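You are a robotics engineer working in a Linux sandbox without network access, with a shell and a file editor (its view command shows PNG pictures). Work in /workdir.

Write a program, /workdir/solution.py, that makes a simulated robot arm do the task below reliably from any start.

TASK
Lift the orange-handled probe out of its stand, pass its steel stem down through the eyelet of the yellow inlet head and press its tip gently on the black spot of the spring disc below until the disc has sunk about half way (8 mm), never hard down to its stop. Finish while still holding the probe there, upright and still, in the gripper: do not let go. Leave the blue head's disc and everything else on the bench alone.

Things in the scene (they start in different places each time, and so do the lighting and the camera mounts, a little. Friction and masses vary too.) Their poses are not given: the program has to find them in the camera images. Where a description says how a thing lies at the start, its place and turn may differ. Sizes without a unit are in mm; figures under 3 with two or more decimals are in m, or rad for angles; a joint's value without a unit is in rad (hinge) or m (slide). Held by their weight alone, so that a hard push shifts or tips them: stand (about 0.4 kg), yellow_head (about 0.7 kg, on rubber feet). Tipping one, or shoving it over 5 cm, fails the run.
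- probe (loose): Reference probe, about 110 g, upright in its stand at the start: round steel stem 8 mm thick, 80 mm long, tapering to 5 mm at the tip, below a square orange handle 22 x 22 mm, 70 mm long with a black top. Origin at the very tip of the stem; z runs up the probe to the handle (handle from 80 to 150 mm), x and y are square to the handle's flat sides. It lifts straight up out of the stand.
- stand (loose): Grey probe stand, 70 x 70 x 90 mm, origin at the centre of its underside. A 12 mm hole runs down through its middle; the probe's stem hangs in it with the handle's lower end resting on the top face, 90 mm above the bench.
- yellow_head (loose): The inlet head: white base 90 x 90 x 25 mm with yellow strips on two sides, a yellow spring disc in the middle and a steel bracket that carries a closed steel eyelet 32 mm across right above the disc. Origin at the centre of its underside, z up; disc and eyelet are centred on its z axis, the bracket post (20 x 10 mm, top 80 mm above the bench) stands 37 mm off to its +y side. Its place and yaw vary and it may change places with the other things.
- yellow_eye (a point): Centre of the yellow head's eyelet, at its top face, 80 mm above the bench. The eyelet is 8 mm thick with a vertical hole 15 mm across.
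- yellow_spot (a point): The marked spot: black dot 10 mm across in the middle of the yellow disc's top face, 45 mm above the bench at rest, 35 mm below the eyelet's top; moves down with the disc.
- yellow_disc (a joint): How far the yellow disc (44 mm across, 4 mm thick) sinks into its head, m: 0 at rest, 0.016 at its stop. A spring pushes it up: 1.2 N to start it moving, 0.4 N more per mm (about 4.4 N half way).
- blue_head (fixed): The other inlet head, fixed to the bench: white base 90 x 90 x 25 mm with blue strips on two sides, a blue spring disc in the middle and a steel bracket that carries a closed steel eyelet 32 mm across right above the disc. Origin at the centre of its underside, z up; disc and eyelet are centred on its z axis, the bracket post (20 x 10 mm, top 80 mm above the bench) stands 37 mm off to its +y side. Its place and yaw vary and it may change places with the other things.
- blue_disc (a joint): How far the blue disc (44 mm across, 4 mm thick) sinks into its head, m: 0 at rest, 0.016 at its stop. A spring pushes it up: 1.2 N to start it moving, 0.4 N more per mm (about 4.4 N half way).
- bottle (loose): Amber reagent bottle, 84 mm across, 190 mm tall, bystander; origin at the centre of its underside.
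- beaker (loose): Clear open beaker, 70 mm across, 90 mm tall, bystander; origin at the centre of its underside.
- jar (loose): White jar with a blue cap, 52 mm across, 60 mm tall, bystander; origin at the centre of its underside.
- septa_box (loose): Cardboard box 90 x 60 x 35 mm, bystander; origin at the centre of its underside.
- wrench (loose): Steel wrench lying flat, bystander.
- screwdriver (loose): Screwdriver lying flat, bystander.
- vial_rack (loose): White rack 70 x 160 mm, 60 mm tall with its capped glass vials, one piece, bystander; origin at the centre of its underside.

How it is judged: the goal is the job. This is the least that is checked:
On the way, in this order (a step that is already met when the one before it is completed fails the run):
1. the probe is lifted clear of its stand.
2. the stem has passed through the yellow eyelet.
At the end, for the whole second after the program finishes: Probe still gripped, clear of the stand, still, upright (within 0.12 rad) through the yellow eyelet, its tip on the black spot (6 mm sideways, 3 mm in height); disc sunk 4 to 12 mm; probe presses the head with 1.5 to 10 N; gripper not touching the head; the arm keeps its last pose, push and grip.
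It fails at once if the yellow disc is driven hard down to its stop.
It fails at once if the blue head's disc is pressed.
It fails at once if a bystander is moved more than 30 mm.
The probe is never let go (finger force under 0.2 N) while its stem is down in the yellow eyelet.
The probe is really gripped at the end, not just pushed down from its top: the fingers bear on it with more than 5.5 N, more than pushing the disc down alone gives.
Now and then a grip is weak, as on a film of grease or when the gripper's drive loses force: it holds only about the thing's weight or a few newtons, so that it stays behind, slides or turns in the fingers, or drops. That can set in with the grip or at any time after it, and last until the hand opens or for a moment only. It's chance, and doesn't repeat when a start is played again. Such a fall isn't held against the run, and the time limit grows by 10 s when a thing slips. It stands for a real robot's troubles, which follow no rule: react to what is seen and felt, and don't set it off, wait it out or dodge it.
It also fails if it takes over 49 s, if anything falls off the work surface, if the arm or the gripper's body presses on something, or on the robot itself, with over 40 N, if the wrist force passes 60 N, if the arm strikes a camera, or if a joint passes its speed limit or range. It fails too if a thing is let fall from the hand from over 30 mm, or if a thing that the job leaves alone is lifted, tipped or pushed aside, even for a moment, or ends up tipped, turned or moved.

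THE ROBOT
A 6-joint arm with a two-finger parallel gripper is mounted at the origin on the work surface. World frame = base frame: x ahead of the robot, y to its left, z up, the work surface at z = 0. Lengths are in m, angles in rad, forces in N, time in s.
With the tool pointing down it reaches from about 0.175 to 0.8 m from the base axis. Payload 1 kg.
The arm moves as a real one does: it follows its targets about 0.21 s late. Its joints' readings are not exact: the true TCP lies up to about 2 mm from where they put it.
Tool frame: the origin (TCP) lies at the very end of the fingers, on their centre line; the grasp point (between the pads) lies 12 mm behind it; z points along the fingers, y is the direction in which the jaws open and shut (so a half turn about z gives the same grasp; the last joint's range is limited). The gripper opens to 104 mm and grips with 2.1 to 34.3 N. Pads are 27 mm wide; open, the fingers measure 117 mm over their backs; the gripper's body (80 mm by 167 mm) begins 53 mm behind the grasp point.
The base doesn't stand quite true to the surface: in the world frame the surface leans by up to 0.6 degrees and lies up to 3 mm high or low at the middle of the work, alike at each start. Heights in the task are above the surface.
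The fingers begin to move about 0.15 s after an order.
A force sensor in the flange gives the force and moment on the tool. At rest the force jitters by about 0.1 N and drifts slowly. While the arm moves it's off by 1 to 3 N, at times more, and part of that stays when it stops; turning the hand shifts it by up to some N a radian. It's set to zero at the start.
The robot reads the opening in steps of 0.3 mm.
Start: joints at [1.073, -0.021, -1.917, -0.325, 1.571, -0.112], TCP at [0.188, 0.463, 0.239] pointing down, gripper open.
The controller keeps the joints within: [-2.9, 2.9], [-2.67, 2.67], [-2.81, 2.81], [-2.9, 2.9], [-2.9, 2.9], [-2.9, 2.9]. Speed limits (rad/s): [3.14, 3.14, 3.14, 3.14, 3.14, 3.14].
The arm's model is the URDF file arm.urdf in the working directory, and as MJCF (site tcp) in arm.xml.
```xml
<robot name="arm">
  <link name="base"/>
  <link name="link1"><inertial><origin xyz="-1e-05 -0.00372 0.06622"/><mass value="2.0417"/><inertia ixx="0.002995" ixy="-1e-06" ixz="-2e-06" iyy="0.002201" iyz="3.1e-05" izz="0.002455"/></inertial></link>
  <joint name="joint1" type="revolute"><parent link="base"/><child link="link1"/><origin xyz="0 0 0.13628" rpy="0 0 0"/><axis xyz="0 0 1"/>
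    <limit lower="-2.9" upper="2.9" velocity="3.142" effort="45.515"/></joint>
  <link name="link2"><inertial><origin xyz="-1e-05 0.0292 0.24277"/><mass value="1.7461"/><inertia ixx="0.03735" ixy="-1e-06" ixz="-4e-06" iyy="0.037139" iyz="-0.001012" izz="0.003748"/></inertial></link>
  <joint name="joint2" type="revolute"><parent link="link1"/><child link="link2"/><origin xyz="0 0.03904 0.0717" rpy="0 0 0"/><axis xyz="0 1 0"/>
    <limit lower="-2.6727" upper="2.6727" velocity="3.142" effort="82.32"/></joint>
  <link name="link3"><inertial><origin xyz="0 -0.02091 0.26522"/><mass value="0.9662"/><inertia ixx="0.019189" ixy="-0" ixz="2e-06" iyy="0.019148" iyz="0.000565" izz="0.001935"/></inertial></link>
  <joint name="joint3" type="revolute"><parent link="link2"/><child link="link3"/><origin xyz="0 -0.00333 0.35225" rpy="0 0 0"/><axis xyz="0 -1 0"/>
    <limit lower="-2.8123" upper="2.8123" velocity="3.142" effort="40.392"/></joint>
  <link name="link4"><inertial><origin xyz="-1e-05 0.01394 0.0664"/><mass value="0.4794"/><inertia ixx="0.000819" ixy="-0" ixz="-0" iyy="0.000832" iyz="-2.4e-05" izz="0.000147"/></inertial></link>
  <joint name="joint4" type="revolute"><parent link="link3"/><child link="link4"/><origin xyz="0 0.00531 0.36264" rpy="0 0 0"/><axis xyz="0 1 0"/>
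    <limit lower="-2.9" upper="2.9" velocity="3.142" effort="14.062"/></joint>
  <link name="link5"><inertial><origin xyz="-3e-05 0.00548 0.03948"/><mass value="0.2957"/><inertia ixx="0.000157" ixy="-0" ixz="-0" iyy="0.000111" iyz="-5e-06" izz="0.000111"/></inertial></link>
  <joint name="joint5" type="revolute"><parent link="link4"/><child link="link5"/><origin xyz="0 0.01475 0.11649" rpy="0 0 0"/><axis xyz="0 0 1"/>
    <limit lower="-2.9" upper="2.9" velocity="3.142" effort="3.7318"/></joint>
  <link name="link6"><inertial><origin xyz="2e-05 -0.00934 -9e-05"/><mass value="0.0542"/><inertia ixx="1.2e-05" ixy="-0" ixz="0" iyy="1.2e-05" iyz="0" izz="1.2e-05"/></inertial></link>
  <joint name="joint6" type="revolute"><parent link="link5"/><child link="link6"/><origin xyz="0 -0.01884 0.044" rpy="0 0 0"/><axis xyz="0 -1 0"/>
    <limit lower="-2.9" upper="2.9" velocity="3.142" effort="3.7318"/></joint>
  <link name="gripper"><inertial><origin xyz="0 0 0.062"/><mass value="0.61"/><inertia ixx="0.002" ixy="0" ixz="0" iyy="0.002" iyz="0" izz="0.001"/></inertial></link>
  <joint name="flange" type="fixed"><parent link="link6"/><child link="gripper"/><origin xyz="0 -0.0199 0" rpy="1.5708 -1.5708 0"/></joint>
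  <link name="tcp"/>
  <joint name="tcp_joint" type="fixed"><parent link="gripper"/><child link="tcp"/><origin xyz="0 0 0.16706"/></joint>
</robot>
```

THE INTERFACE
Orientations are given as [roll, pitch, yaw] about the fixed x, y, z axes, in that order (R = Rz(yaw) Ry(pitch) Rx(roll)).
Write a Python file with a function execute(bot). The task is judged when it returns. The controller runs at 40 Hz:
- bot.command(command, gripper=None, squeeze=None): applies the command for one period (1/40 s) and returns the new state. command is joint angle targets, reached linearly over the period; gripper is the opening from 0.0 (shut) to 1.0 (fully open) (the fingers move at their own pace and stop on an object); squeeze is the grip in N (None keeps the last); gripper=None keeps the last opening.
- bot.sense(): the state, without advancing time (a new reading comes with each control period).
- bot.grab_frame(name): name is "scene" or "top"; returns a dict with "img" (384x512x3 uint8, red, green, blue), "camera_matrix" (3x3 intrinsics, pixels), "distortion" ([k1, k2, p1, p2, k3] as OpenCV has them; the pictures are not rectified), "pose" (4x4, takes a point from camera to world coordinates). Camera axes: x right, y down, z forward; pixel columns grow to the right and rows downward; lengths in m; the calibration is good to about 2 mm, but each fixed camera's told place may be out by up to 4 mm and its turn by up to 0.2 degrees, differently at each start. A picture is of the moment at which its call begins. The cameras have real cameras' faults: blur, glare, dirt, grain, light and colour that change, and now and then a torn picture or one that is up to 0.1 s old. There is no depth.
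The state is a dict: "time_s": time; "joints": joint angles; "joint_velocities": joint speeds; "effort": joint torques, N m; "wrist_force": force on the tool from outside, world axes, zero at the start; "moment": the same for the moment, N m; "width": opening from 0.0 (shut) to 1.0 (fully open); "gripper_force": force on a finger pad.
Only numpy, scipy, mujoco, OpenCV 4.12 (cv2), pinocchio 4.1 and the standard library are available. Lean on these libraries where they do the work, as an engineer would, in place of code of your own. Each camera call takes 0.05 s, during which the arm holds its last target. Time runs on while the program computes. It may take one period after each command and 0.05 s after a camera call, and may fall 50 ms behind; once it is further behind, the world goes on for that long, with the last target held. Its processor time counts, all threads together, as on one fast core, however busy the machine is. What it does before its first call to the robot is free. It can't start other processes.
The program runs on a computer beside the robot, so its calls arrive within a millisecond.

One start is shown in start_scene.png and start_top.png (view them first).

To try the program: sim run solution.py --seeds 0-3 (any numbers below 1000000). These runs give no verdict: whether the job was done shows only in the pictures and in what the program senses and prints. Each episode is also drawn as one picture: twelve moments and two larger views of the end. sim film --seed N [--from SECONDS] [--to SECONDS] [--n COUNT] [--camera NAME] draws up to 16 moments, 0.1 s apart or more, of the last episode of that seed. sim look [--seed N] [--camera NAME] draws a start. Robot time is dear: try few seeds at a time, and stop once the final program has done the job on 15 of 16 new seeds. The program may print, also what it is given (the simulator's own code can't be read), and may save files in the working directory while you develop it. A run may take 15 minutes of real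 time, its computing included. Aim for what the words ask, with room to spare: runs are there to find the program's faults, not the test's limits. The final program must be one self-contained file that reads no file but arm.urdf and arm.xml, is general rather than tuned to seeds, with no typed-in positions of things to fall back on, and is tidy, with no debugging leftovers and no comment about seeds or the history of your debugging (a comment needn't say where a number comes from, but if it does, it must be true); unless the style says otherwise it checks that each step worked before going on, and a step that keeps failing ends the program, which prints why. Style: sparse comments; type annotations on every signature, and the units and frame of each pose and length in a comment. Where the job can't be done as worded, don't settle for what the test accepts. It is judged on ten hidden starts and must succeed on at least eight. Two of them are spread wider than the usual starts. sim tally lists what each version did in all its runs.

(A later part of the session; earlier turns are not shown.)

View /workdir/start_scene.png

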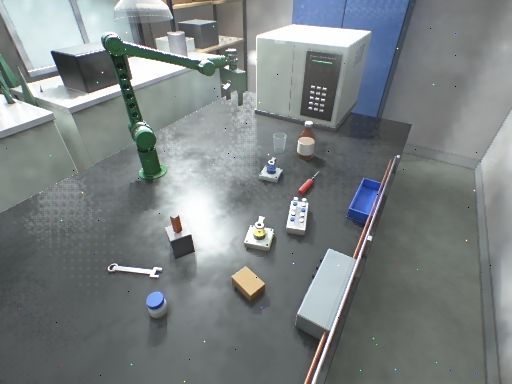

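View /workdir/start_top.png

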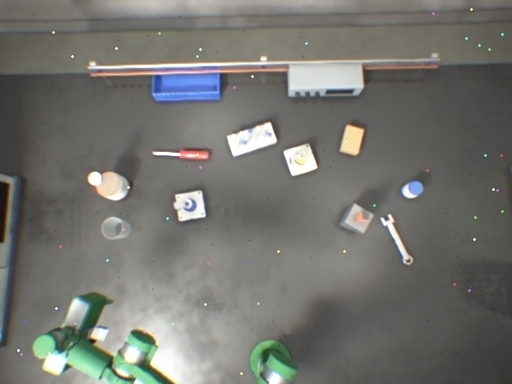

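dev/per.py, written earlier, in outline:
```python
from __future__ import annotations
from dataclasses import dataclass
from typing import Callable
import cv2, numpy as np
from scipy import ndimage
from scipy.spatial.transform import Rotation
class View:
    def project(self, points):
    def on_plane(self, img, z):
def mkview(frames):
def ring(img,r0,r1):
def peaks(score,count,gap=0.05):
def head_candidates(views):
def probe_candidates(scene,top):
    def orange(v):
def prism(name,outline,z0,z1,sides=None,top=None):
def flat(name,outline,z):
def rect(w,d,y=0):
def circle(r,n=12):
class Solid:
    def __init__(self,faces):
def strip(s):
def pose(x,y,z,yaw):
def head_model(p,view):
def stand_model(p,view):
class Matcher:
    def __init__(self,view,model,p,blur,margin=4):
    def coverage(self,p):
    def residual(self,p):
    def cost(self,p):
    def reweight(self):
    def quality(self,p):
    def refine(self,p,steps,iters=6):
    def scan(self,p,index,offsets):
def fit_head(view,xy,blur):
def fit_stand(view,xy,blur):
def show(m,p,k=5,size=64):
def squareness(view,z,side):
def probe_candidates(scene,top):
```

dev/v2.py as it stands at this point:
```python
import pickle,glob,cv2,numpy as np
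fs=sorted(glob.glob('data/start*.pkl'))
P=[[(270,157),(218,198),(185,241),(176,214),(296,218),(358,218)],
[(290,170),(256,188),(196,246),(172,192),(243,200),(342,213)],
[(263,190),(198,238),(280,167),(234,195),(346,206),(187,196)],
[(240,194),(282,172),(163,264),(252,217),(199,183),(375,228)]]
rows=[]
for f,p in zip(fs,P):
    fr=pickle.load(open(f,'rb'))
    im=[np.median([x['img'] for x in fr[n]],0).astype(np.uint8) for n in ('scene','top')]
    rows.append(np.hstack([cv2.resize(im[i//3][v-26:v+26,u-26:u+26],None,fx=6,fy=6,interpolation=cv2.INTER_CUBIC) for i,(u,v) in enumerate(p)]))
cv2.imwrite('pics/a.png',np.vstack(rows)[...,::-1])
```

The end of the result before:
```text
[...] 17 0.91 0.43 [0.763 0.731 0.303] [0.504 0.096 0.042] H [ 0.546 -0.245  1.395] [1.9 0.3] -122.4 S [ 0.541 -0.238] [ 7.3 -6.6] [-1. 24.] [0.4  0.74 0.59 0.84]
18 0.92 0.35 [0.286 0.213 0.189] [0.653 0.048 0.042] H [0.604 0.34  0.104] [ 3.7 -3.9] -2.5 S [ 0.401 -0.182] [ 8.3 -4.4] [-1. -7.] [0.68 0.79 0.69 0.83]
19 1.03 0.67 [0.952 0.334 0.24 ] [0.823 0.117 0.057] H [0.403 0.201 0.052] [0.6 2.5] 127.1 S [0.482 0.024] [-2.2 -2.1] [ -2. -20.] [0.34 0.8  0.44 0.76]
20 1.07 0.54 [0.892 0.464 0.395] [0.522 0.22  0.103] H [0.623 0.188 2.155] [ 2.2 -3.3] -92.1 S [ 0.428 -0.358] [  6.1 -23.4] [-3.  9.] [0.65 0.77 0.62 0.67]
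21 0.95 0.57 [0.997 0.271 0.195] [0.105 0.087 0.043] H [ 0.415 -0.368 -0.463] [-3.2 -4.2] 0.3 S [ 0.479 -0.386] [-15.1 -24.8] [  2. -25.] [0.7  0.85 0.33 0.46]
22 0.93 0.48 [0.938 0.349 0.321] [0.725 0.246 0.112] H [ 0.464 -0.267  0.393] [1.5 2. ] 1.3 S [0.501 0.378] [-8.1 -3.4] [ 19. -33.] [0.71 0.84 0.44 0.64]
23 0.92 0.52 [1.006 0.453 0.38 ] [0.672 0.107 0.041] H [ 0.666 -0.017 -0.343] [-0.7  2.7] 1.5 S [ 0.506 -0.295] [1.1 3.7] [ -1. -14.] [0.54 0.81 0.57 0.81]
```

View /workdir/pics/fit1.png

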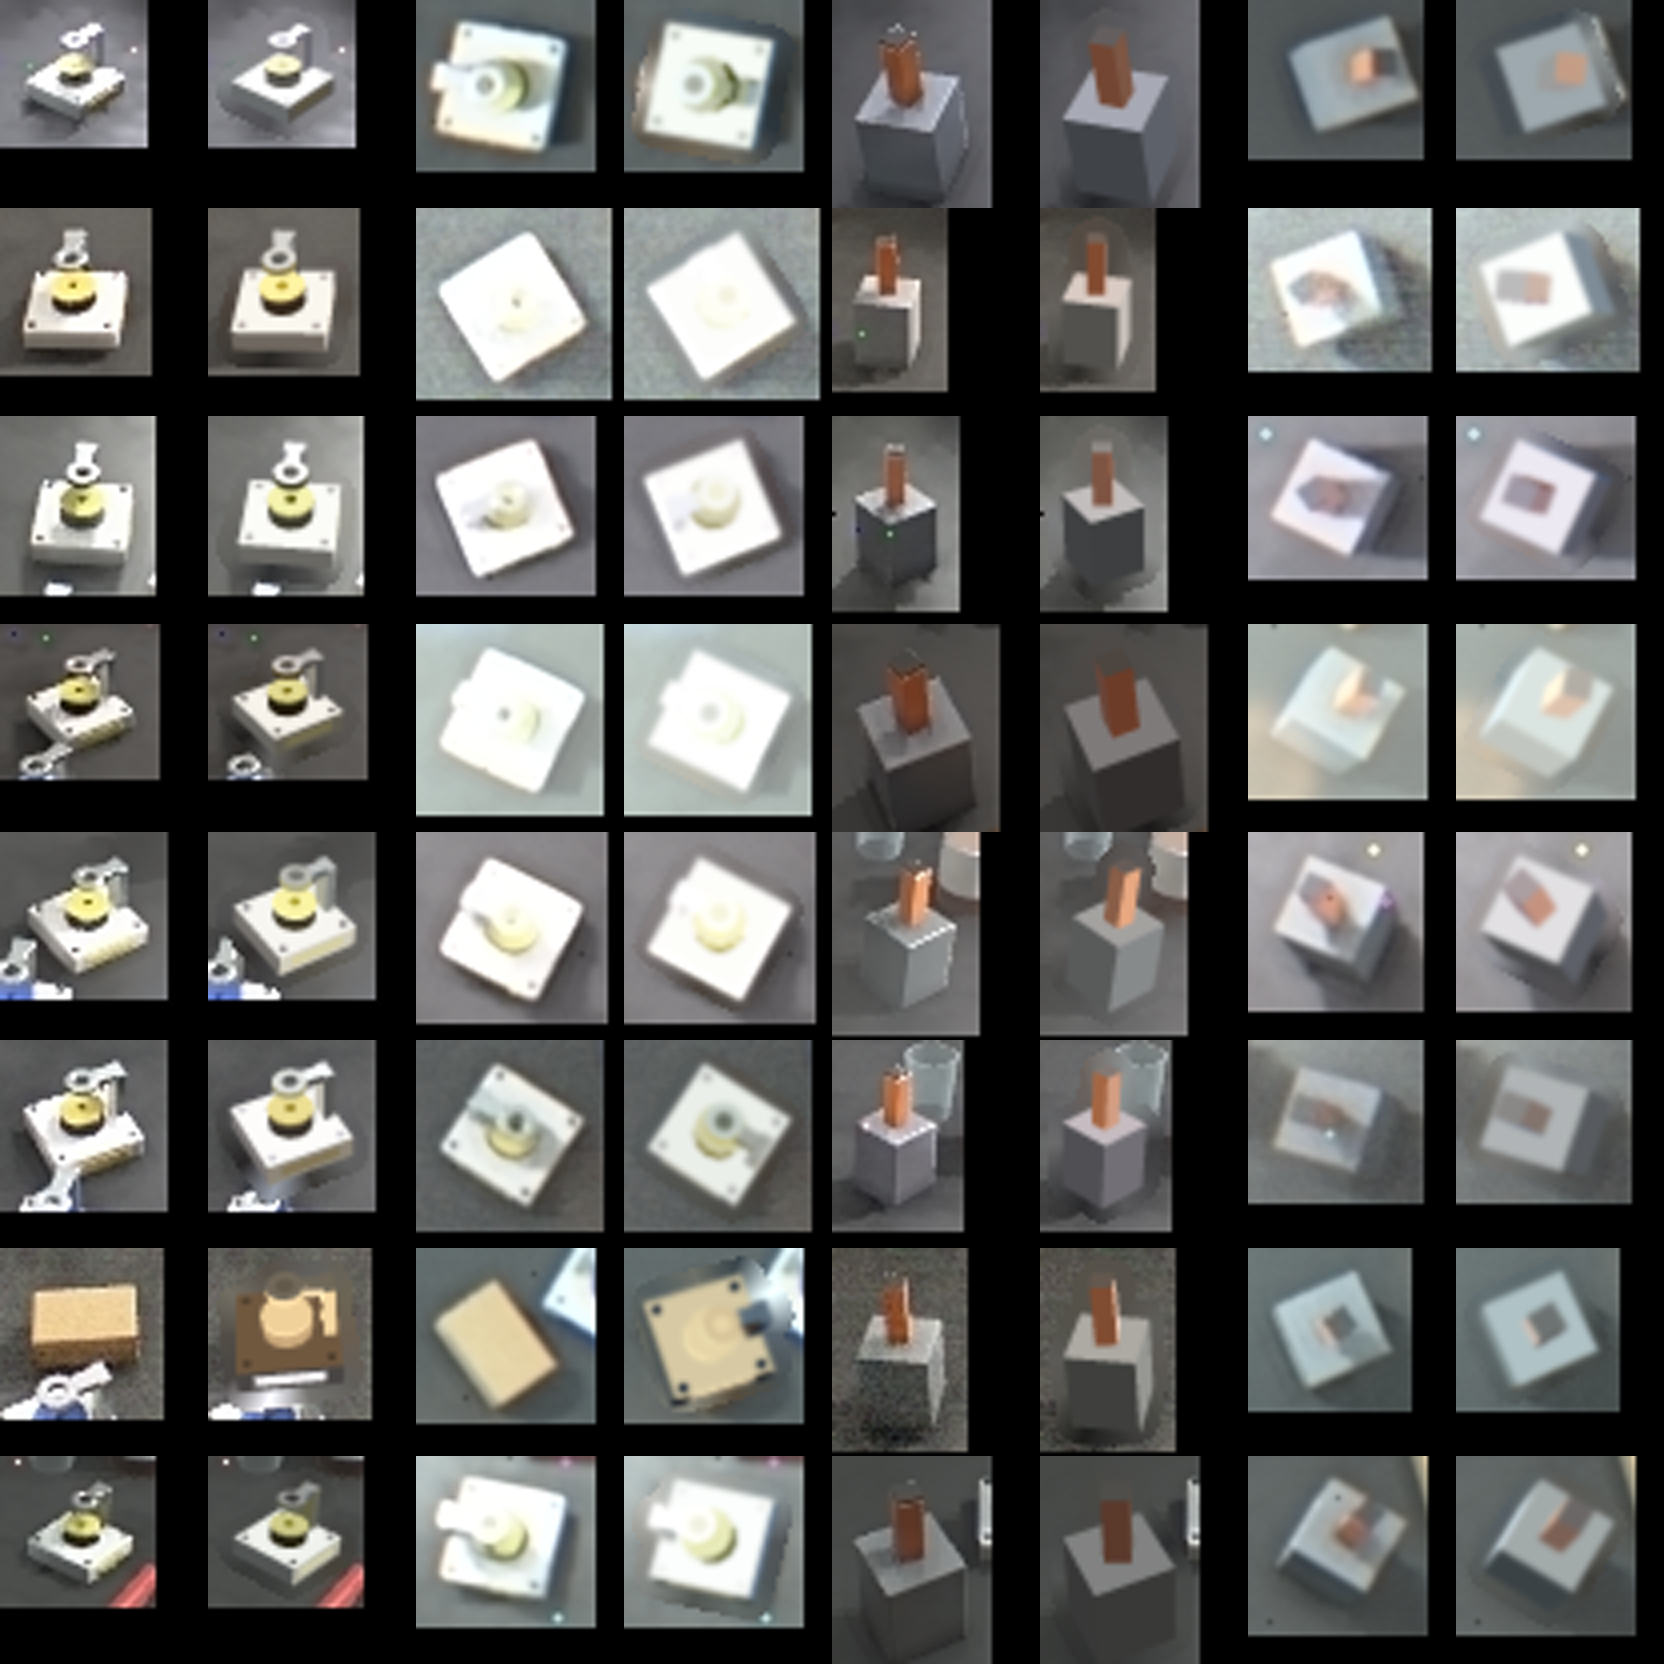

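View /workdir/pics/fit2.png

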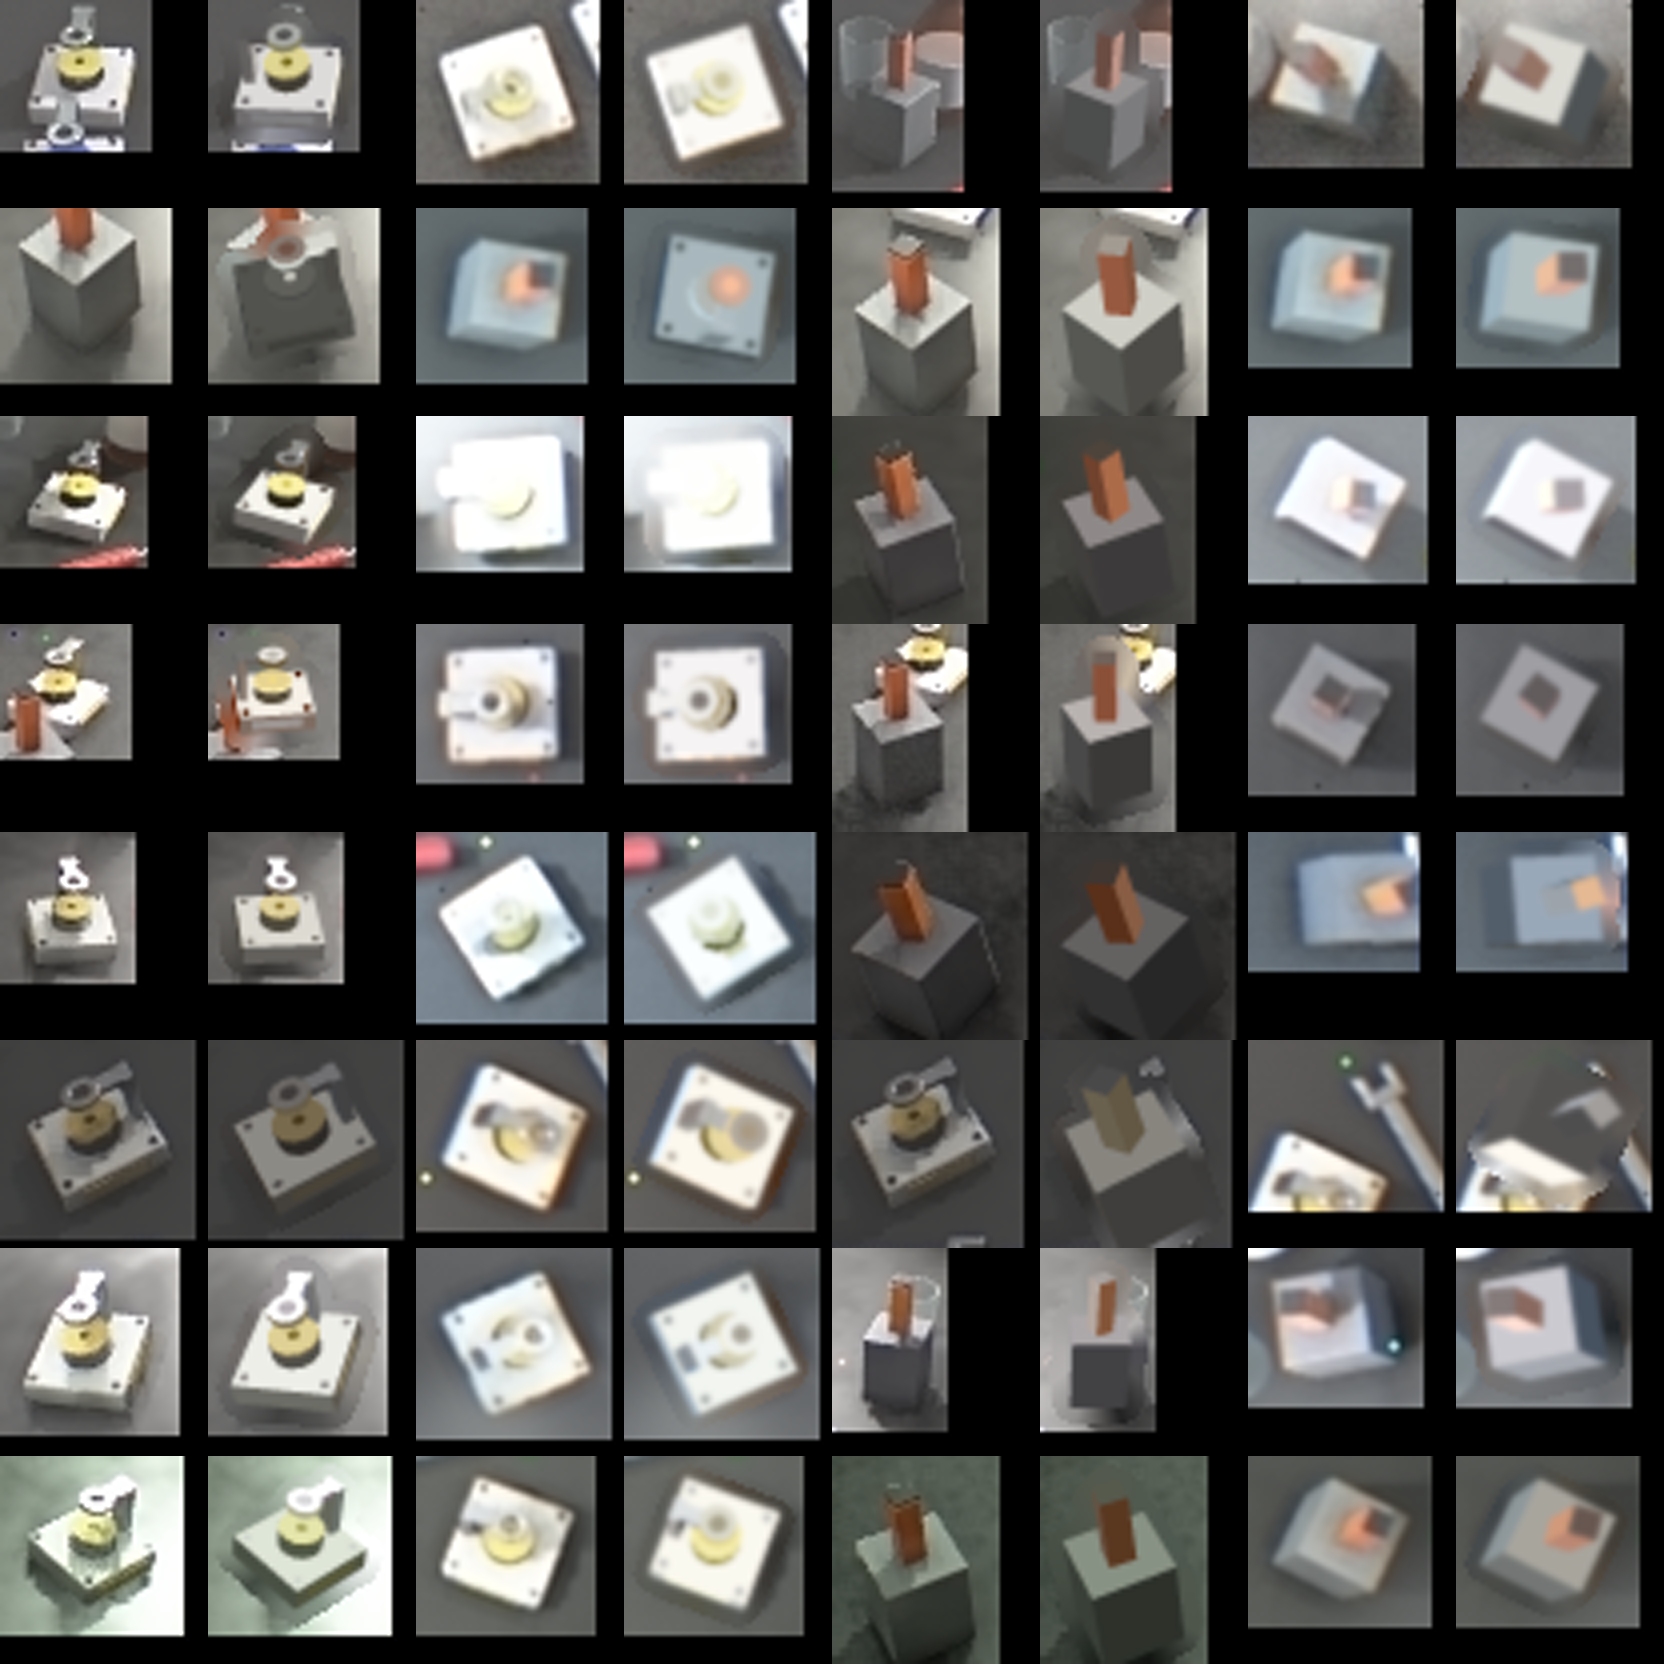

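```bash
cd /workdir; cat > dev/mot.py <<'E'

import mujoco, pickle, time
DT=0.025
class Arm:
    def __init__(self,bot):
        self.bot=bot
        self.model=mujoco.MjModel.from_xml_path('arm.xml');self.data=mujoco.MjData(self.model)
        self.state=bot.sense();self.q=np.array(self.state['joints']);self.log=[];self.tag=''
        p,R=self.fk(self.q);self.p=p;self.yaw=np.arctan2(R[1,0],R[0,0])
    def fk(self,q):
        self.data.qpos[:]=q;mujoco.mj_kinematics(self.model,self.data);mujoco.mj_comPos(self.model,self.data)
        return self.data.site_xpos[0].copy(),self.data.site_xmat[0].reshape(3,3).copy()
    def ik(self,p,yaw,q):
        R=Rotation.from_euler('xyz',[np.pi,0,yaw]).as_matrix();J=np.zeros((6,6));q=q.copy()
        for _ in range(20):
            a,A=self.fk(q);e=np.r_[p-a,Rotation.from_matrix(R@A.T).as_rotvec()]
            if np.abs(e).max()<1e-5:break
            mujoco.mj_jacSite(self.model,self.data,J[:3],J[3:],0)
            q+=J.T@np.linalg.solve(J@J.T+1e-5*np.eye(6),e)
        return q
    def step(self,p=None,yaw=None,**k):
        if p is not None:
            self.p=np.array(p);self.yaw=self.yaw if yaw is None else yaw;self.q=self.ik(self.p,self.yaw,self.q)
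        s=self.state=self.bot.command(self.q,**k)
        self.log.append((self.tag,s,self.q.copy(),self.p.copy(),self.fk(s['joints'])))
    def move(self,p,T,yaw=None):
        p0,y0=self.p,self.yaw;yaw=y0 if yaw is None else yaw;n=int(T/DT)
        for i in range(1,n+1):
            u=i/n;s=u**3*(10-15*u+6*u*u);self.step(p0+s*(np.array(p)-p0),y0+s*(yaw-y0))
    def wait(self,T,**k):
        for _ in range(int(T/DT)):self.step(**k)
    def force(self,n=6):return np.mean([l[1]['wrist_force'] for l in self.log[-n:]],0)
def execute(bot):
    np.set_printoptions(precision=4,suppress=True)
    fr={n:[bot.grab_frame(n) for _ in range(5)] for n in('scene','top')}
    sc,tp=mkview(fr['scene']),mkview(fr['top'])
    hc=head_candidates([sc,tp]);pc=probe_candidates(sc,tp)
    a,ma=fit_head(sc,hc[0][0],.45);b,mb=fit_head(tp,hc[0][0],.75)
    c,mc=fit_stand(sc,pc[0][0],.45);d,md=fit_stand(tp,pc[0][0],.75)
    print(a,b,c,d)
    arm=Arm(bot);arm.wait(.1);print('t',arm.state['time_s'],arm.yaw)
    H=(a+b)[:2]/2;S=(c+d)[:2]/2
    los=S-sc.pose[:2,3];want=np.arctan2(los[1],los[0])-np.pi/2
    yaw=want+(c[3]-want+np.pi/4)%(np.pi/2)-np.pi/4
    yaw=arm.yaw+(yaw-arm.yaw+np.pi/2)%np.pi-np.pi/2
    shots=[]
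    def shot():shots.append((arm.tag,arm.fk(arm.state['joints']),[bot.grab_frame('scene') for _ in range(3)],bot.grab_frame('top')))
    def st(t):print(arm.tag,'t %.2f'%arm.state['time_s'],'err',(arm.log[-1][4][0]-arm.p)*1e3,'F',arm.force(),'w %.1f'%(arm.state['width']*104),'g %.1f'%arm.state['gripper_force']);arm.tag=t
    arm.step(gripper=.55);arm.move([*S,.23],2.2,yaw);arm.move([*S,.128],1.0);arm.wait(.7);st('close');print(arm.q)
    arm.wait(1.2,gripper=0,squeeze=5);st('sq');arm.wait(.5,squeeze=30);st('lift');shot()
    arm.move([*S,.245],1.5);arm.wait(.7);shot();st('carry')
    arm.move([*H,.245],2);arm.move([*H,.118+.092],.8);arm.wait(.7);shot();st('down')
    f0=arm.force()
    while arm.p[2]>.118+.034:
        arm.step(arm.p-[0,0,.012*DT])
        if arm.force(2)[2]-f0[2]>4.5:break
    arm.wait(1);st('x');shot()
    P=arm.p.copy()
    if P[2]<.118+.06:
      for dv in ([1,0,0],[-1,0,0],[0,1,0],[0,-1,0]):
        f1=arm.force();arm.tag='side'
        for i in range(50):
            arm.step(arm.p+np.array(dv)*.005*DT)
            if (f1-arm.force(2))@dv>2.5:break
        arm.move(P,.5);arm.wait(.4)
    st('')
    pickle.dump((fr,arm.log,shots,(a,b,c,d)),open('data/run_%d.pkl'%(1e4*a[0]),'wb'));print('run_%d'%(1e4*a[0]))
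E
cat dev/per.py dev/mot.py > dev/p1.py; sim run dev/p1.py --seeds 4,15 || sim run dev/p1.py --seeds 4
```

```text
seed 4: ran (28.24 s, 1.12 s of it while the program computed)
  peaks (forces smoothed over 0.04 s; joint_speed as a share of its limit): {'wrist_N': 6.47, 'joint_speed': 0.51}
  printed:
    [ 0.4838 -0.0399 -0.368 ] [ 0.4837 -0.0406  2.7371] [ 0.5117 -0.2045 -0.5072  0.2456] [ 0.5101 -0.2063 -0.4952  0.2632]
    t 1.5917 1.1829059868339893
     t 5.49 err [ 0.0577 -0.0236  0.1117] F [-0.0576  5.2096  0.2585] w 57.2 g 0.0
    [-0.4837  0.271  -1.9296 -0.6298  1.5708 -0.7293]
    close t 6.67 err [-0.0847 -0.415   0.0791] F [-0.188   4.9006  0.7401] w 22.0 g 5.0
    sq t 7.17 err [-0.0984 -0.422   0.0927] F [0.2268 4.524  0.8171] w 22.0 g 30.0
    lift t 9.54 err [-0.0319  0.017  -0.097 ] F [-0.1654  4.8256 -0.8199] w 22.0 g 30.0
    carry t 13.22 err [0.0174 0.0203 0.057 ] F [-0.3645  4.7154 -0.4803] w 22.0 g 30.0
    down t 19.27 err [ 0.283  -0.0748  0.2934] F [-0.0242  4.3165  4.4564] w 22.0 g 30.0
    side t 26.82 err [-0.087  -0.9155 -0.0813] F [-0.0308  5.2644  4.3291] w 22.0 g 30.0
    run_4838
seed 15: ran (29.59 s, 1.22 s of it while the program computed)
  peaks (forces smoothed over 0.04 s; joint_speed as a share of its limit): {'wrist_N': 6.86, 'joint_speed': 0.49}
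  printed:
    [ 0.5812  0.2878 -0.2071] [ 0.5774  0.2889 -0.2017] [ 0.608  -0.2213 -0.5532  0.5459] [ 0.6054 -0.218  -0.5388 -0.6008]
    t 1.8167 1.1829109357087044
     t 5.72 err [ 0.0585 -0.0432  0.1642] F [ 1.1565 -1.1707  0.5732] w 57.2 g 0.0
    [-0.4339  0.5014 -1.5987 -0.5292  1.5708 -0.9798]
    close t 6.89 err [-0.094  -0.3822  0.0095] F [ 1.1205 -1.0284  0.8409] w 27.1 g 5.0
    sq t 7.39 err [-0.082  -0.3825  0.0472] F [ 1.1406 -1.4608  1.1144] w 26.2 g 30.0
    lift t 9.77 err [-0.0331 -0.0188 -0.0703] F [ 0.9859 -1.3858 -1.2343] w 26.2 g 30.0
    carry t 13.44 err [0.0028 0.0611 0.0868] F [ 1.2864 -1.5385 -0.5085] w 26.2 g 30.0
    down t 19.49 err [0.1223 0.0245 0.1277] F [ 0.6582 -1.1257  4.6067] w 26.2 g 30.0
    side t 28.29 err [ 1.1205 -3.2104 -0.1932] F [ 0.4361 -1.9875  4.3088] w 26.2 g 30.0
    run_5812
seed 4 drawn, picture: /workdir/pics/film_26_4.png
seed 15 drawn, picture: /workdir/pics/film_26_15.png
2 run
```

View /workdir/pics/film_26_4.png

```bash
cd /workdir; cat > dev/plot.py <<'E'
import numpy as np,cv2
def plot(t,series,W=1700,H=170,marks=()):
    out=[]
    for name,Y in series:
        Y=np.array(Y,float).reshape(len(t),-1);im=np.full((H,W,3),255,np.uint8);lo,hi=Y.min(),Y.max()+1e-9
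        X=(t-t[0])/(t[-1]-t[0])*(W-60)+55
        for s in range(int(t[0])+1,int(t[-1])+1):
            x=int(np.interp(s,t,X));cv2.line(im,(x,0),(x,H),(225,)*3);cv2.putText(im,str(s),(x,H-2),0,.35,(0,0,0))
        for v in np.linspace(lo,hi,5):
            y=int(H-12-(v-lo)/(hi-lo)*(H-24));cv2.line(im,(55,y),(W,y),(225,)*3);cv2.putText(im,'%.3g'%v,(0,y+3),0,.35,(0,0,0))
        for y,c in zip(Y.T,((0,0,255),(0,160,0),(255,0,0),(0,0,0))):
            cv2.polylines(im,[np.c_[X,H-12-(y-lo)/(hi-lo)*(H-24)].astype(np.int32)],False,c)
        cv2.putText(im,name,(60,12),0,.5,(0,0,0));out.append(im)
    return np.vstack(out)
E
cat > dev/t2.py <<'E'
import pickle,sys
from plot import *
ims=[];sh=[]
from per import *
for n in ('4838','5812'):
    fr,log,shots,_=pickle.load(open(f'data/run_{n}.pkl','rb'))
    t=np.array([l[1]['time_s'] for l in log]);g=lambda k:np.array([l[1][k] for l in log])
    P=np.array([l[4][0] for l in log]);C=np.array([l[3] for l in log])
    ims.append(plot(t,[('F',g('wrist_force')),('M',g('moment')),('err',np.clip((P-C)*1e3,-4,4)),('z',np.c_[P[:,2],C[:,2]])]))
    row=[]
    for tag,(p,R),s,tp in shots:
        v=mkview(s);u=v.project(p-[0,0,.04])
        row.append(cv2.resize(cv2.getRectSubPix(v.img,(60,90),tuple(np.round(u)+.5)),None,fx=6,fy=6,interpolation=cv2.INTER_CUBIC))
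    sh.append(np.hstack(row+[cv2.resize(shots[2][3]['img'][:,60:450],(548,540))]))
cv2.imwrite('pics/a.png',np.vstack(ims));cv2.imwrite('pics/b.png',np.clip(np.vstack(sh),0,255).astype(np.uint8)[...,::-1])
E
python3 dev/t2.py
```

View /workdir/pics/a.png

View /workdir/pics/b.png

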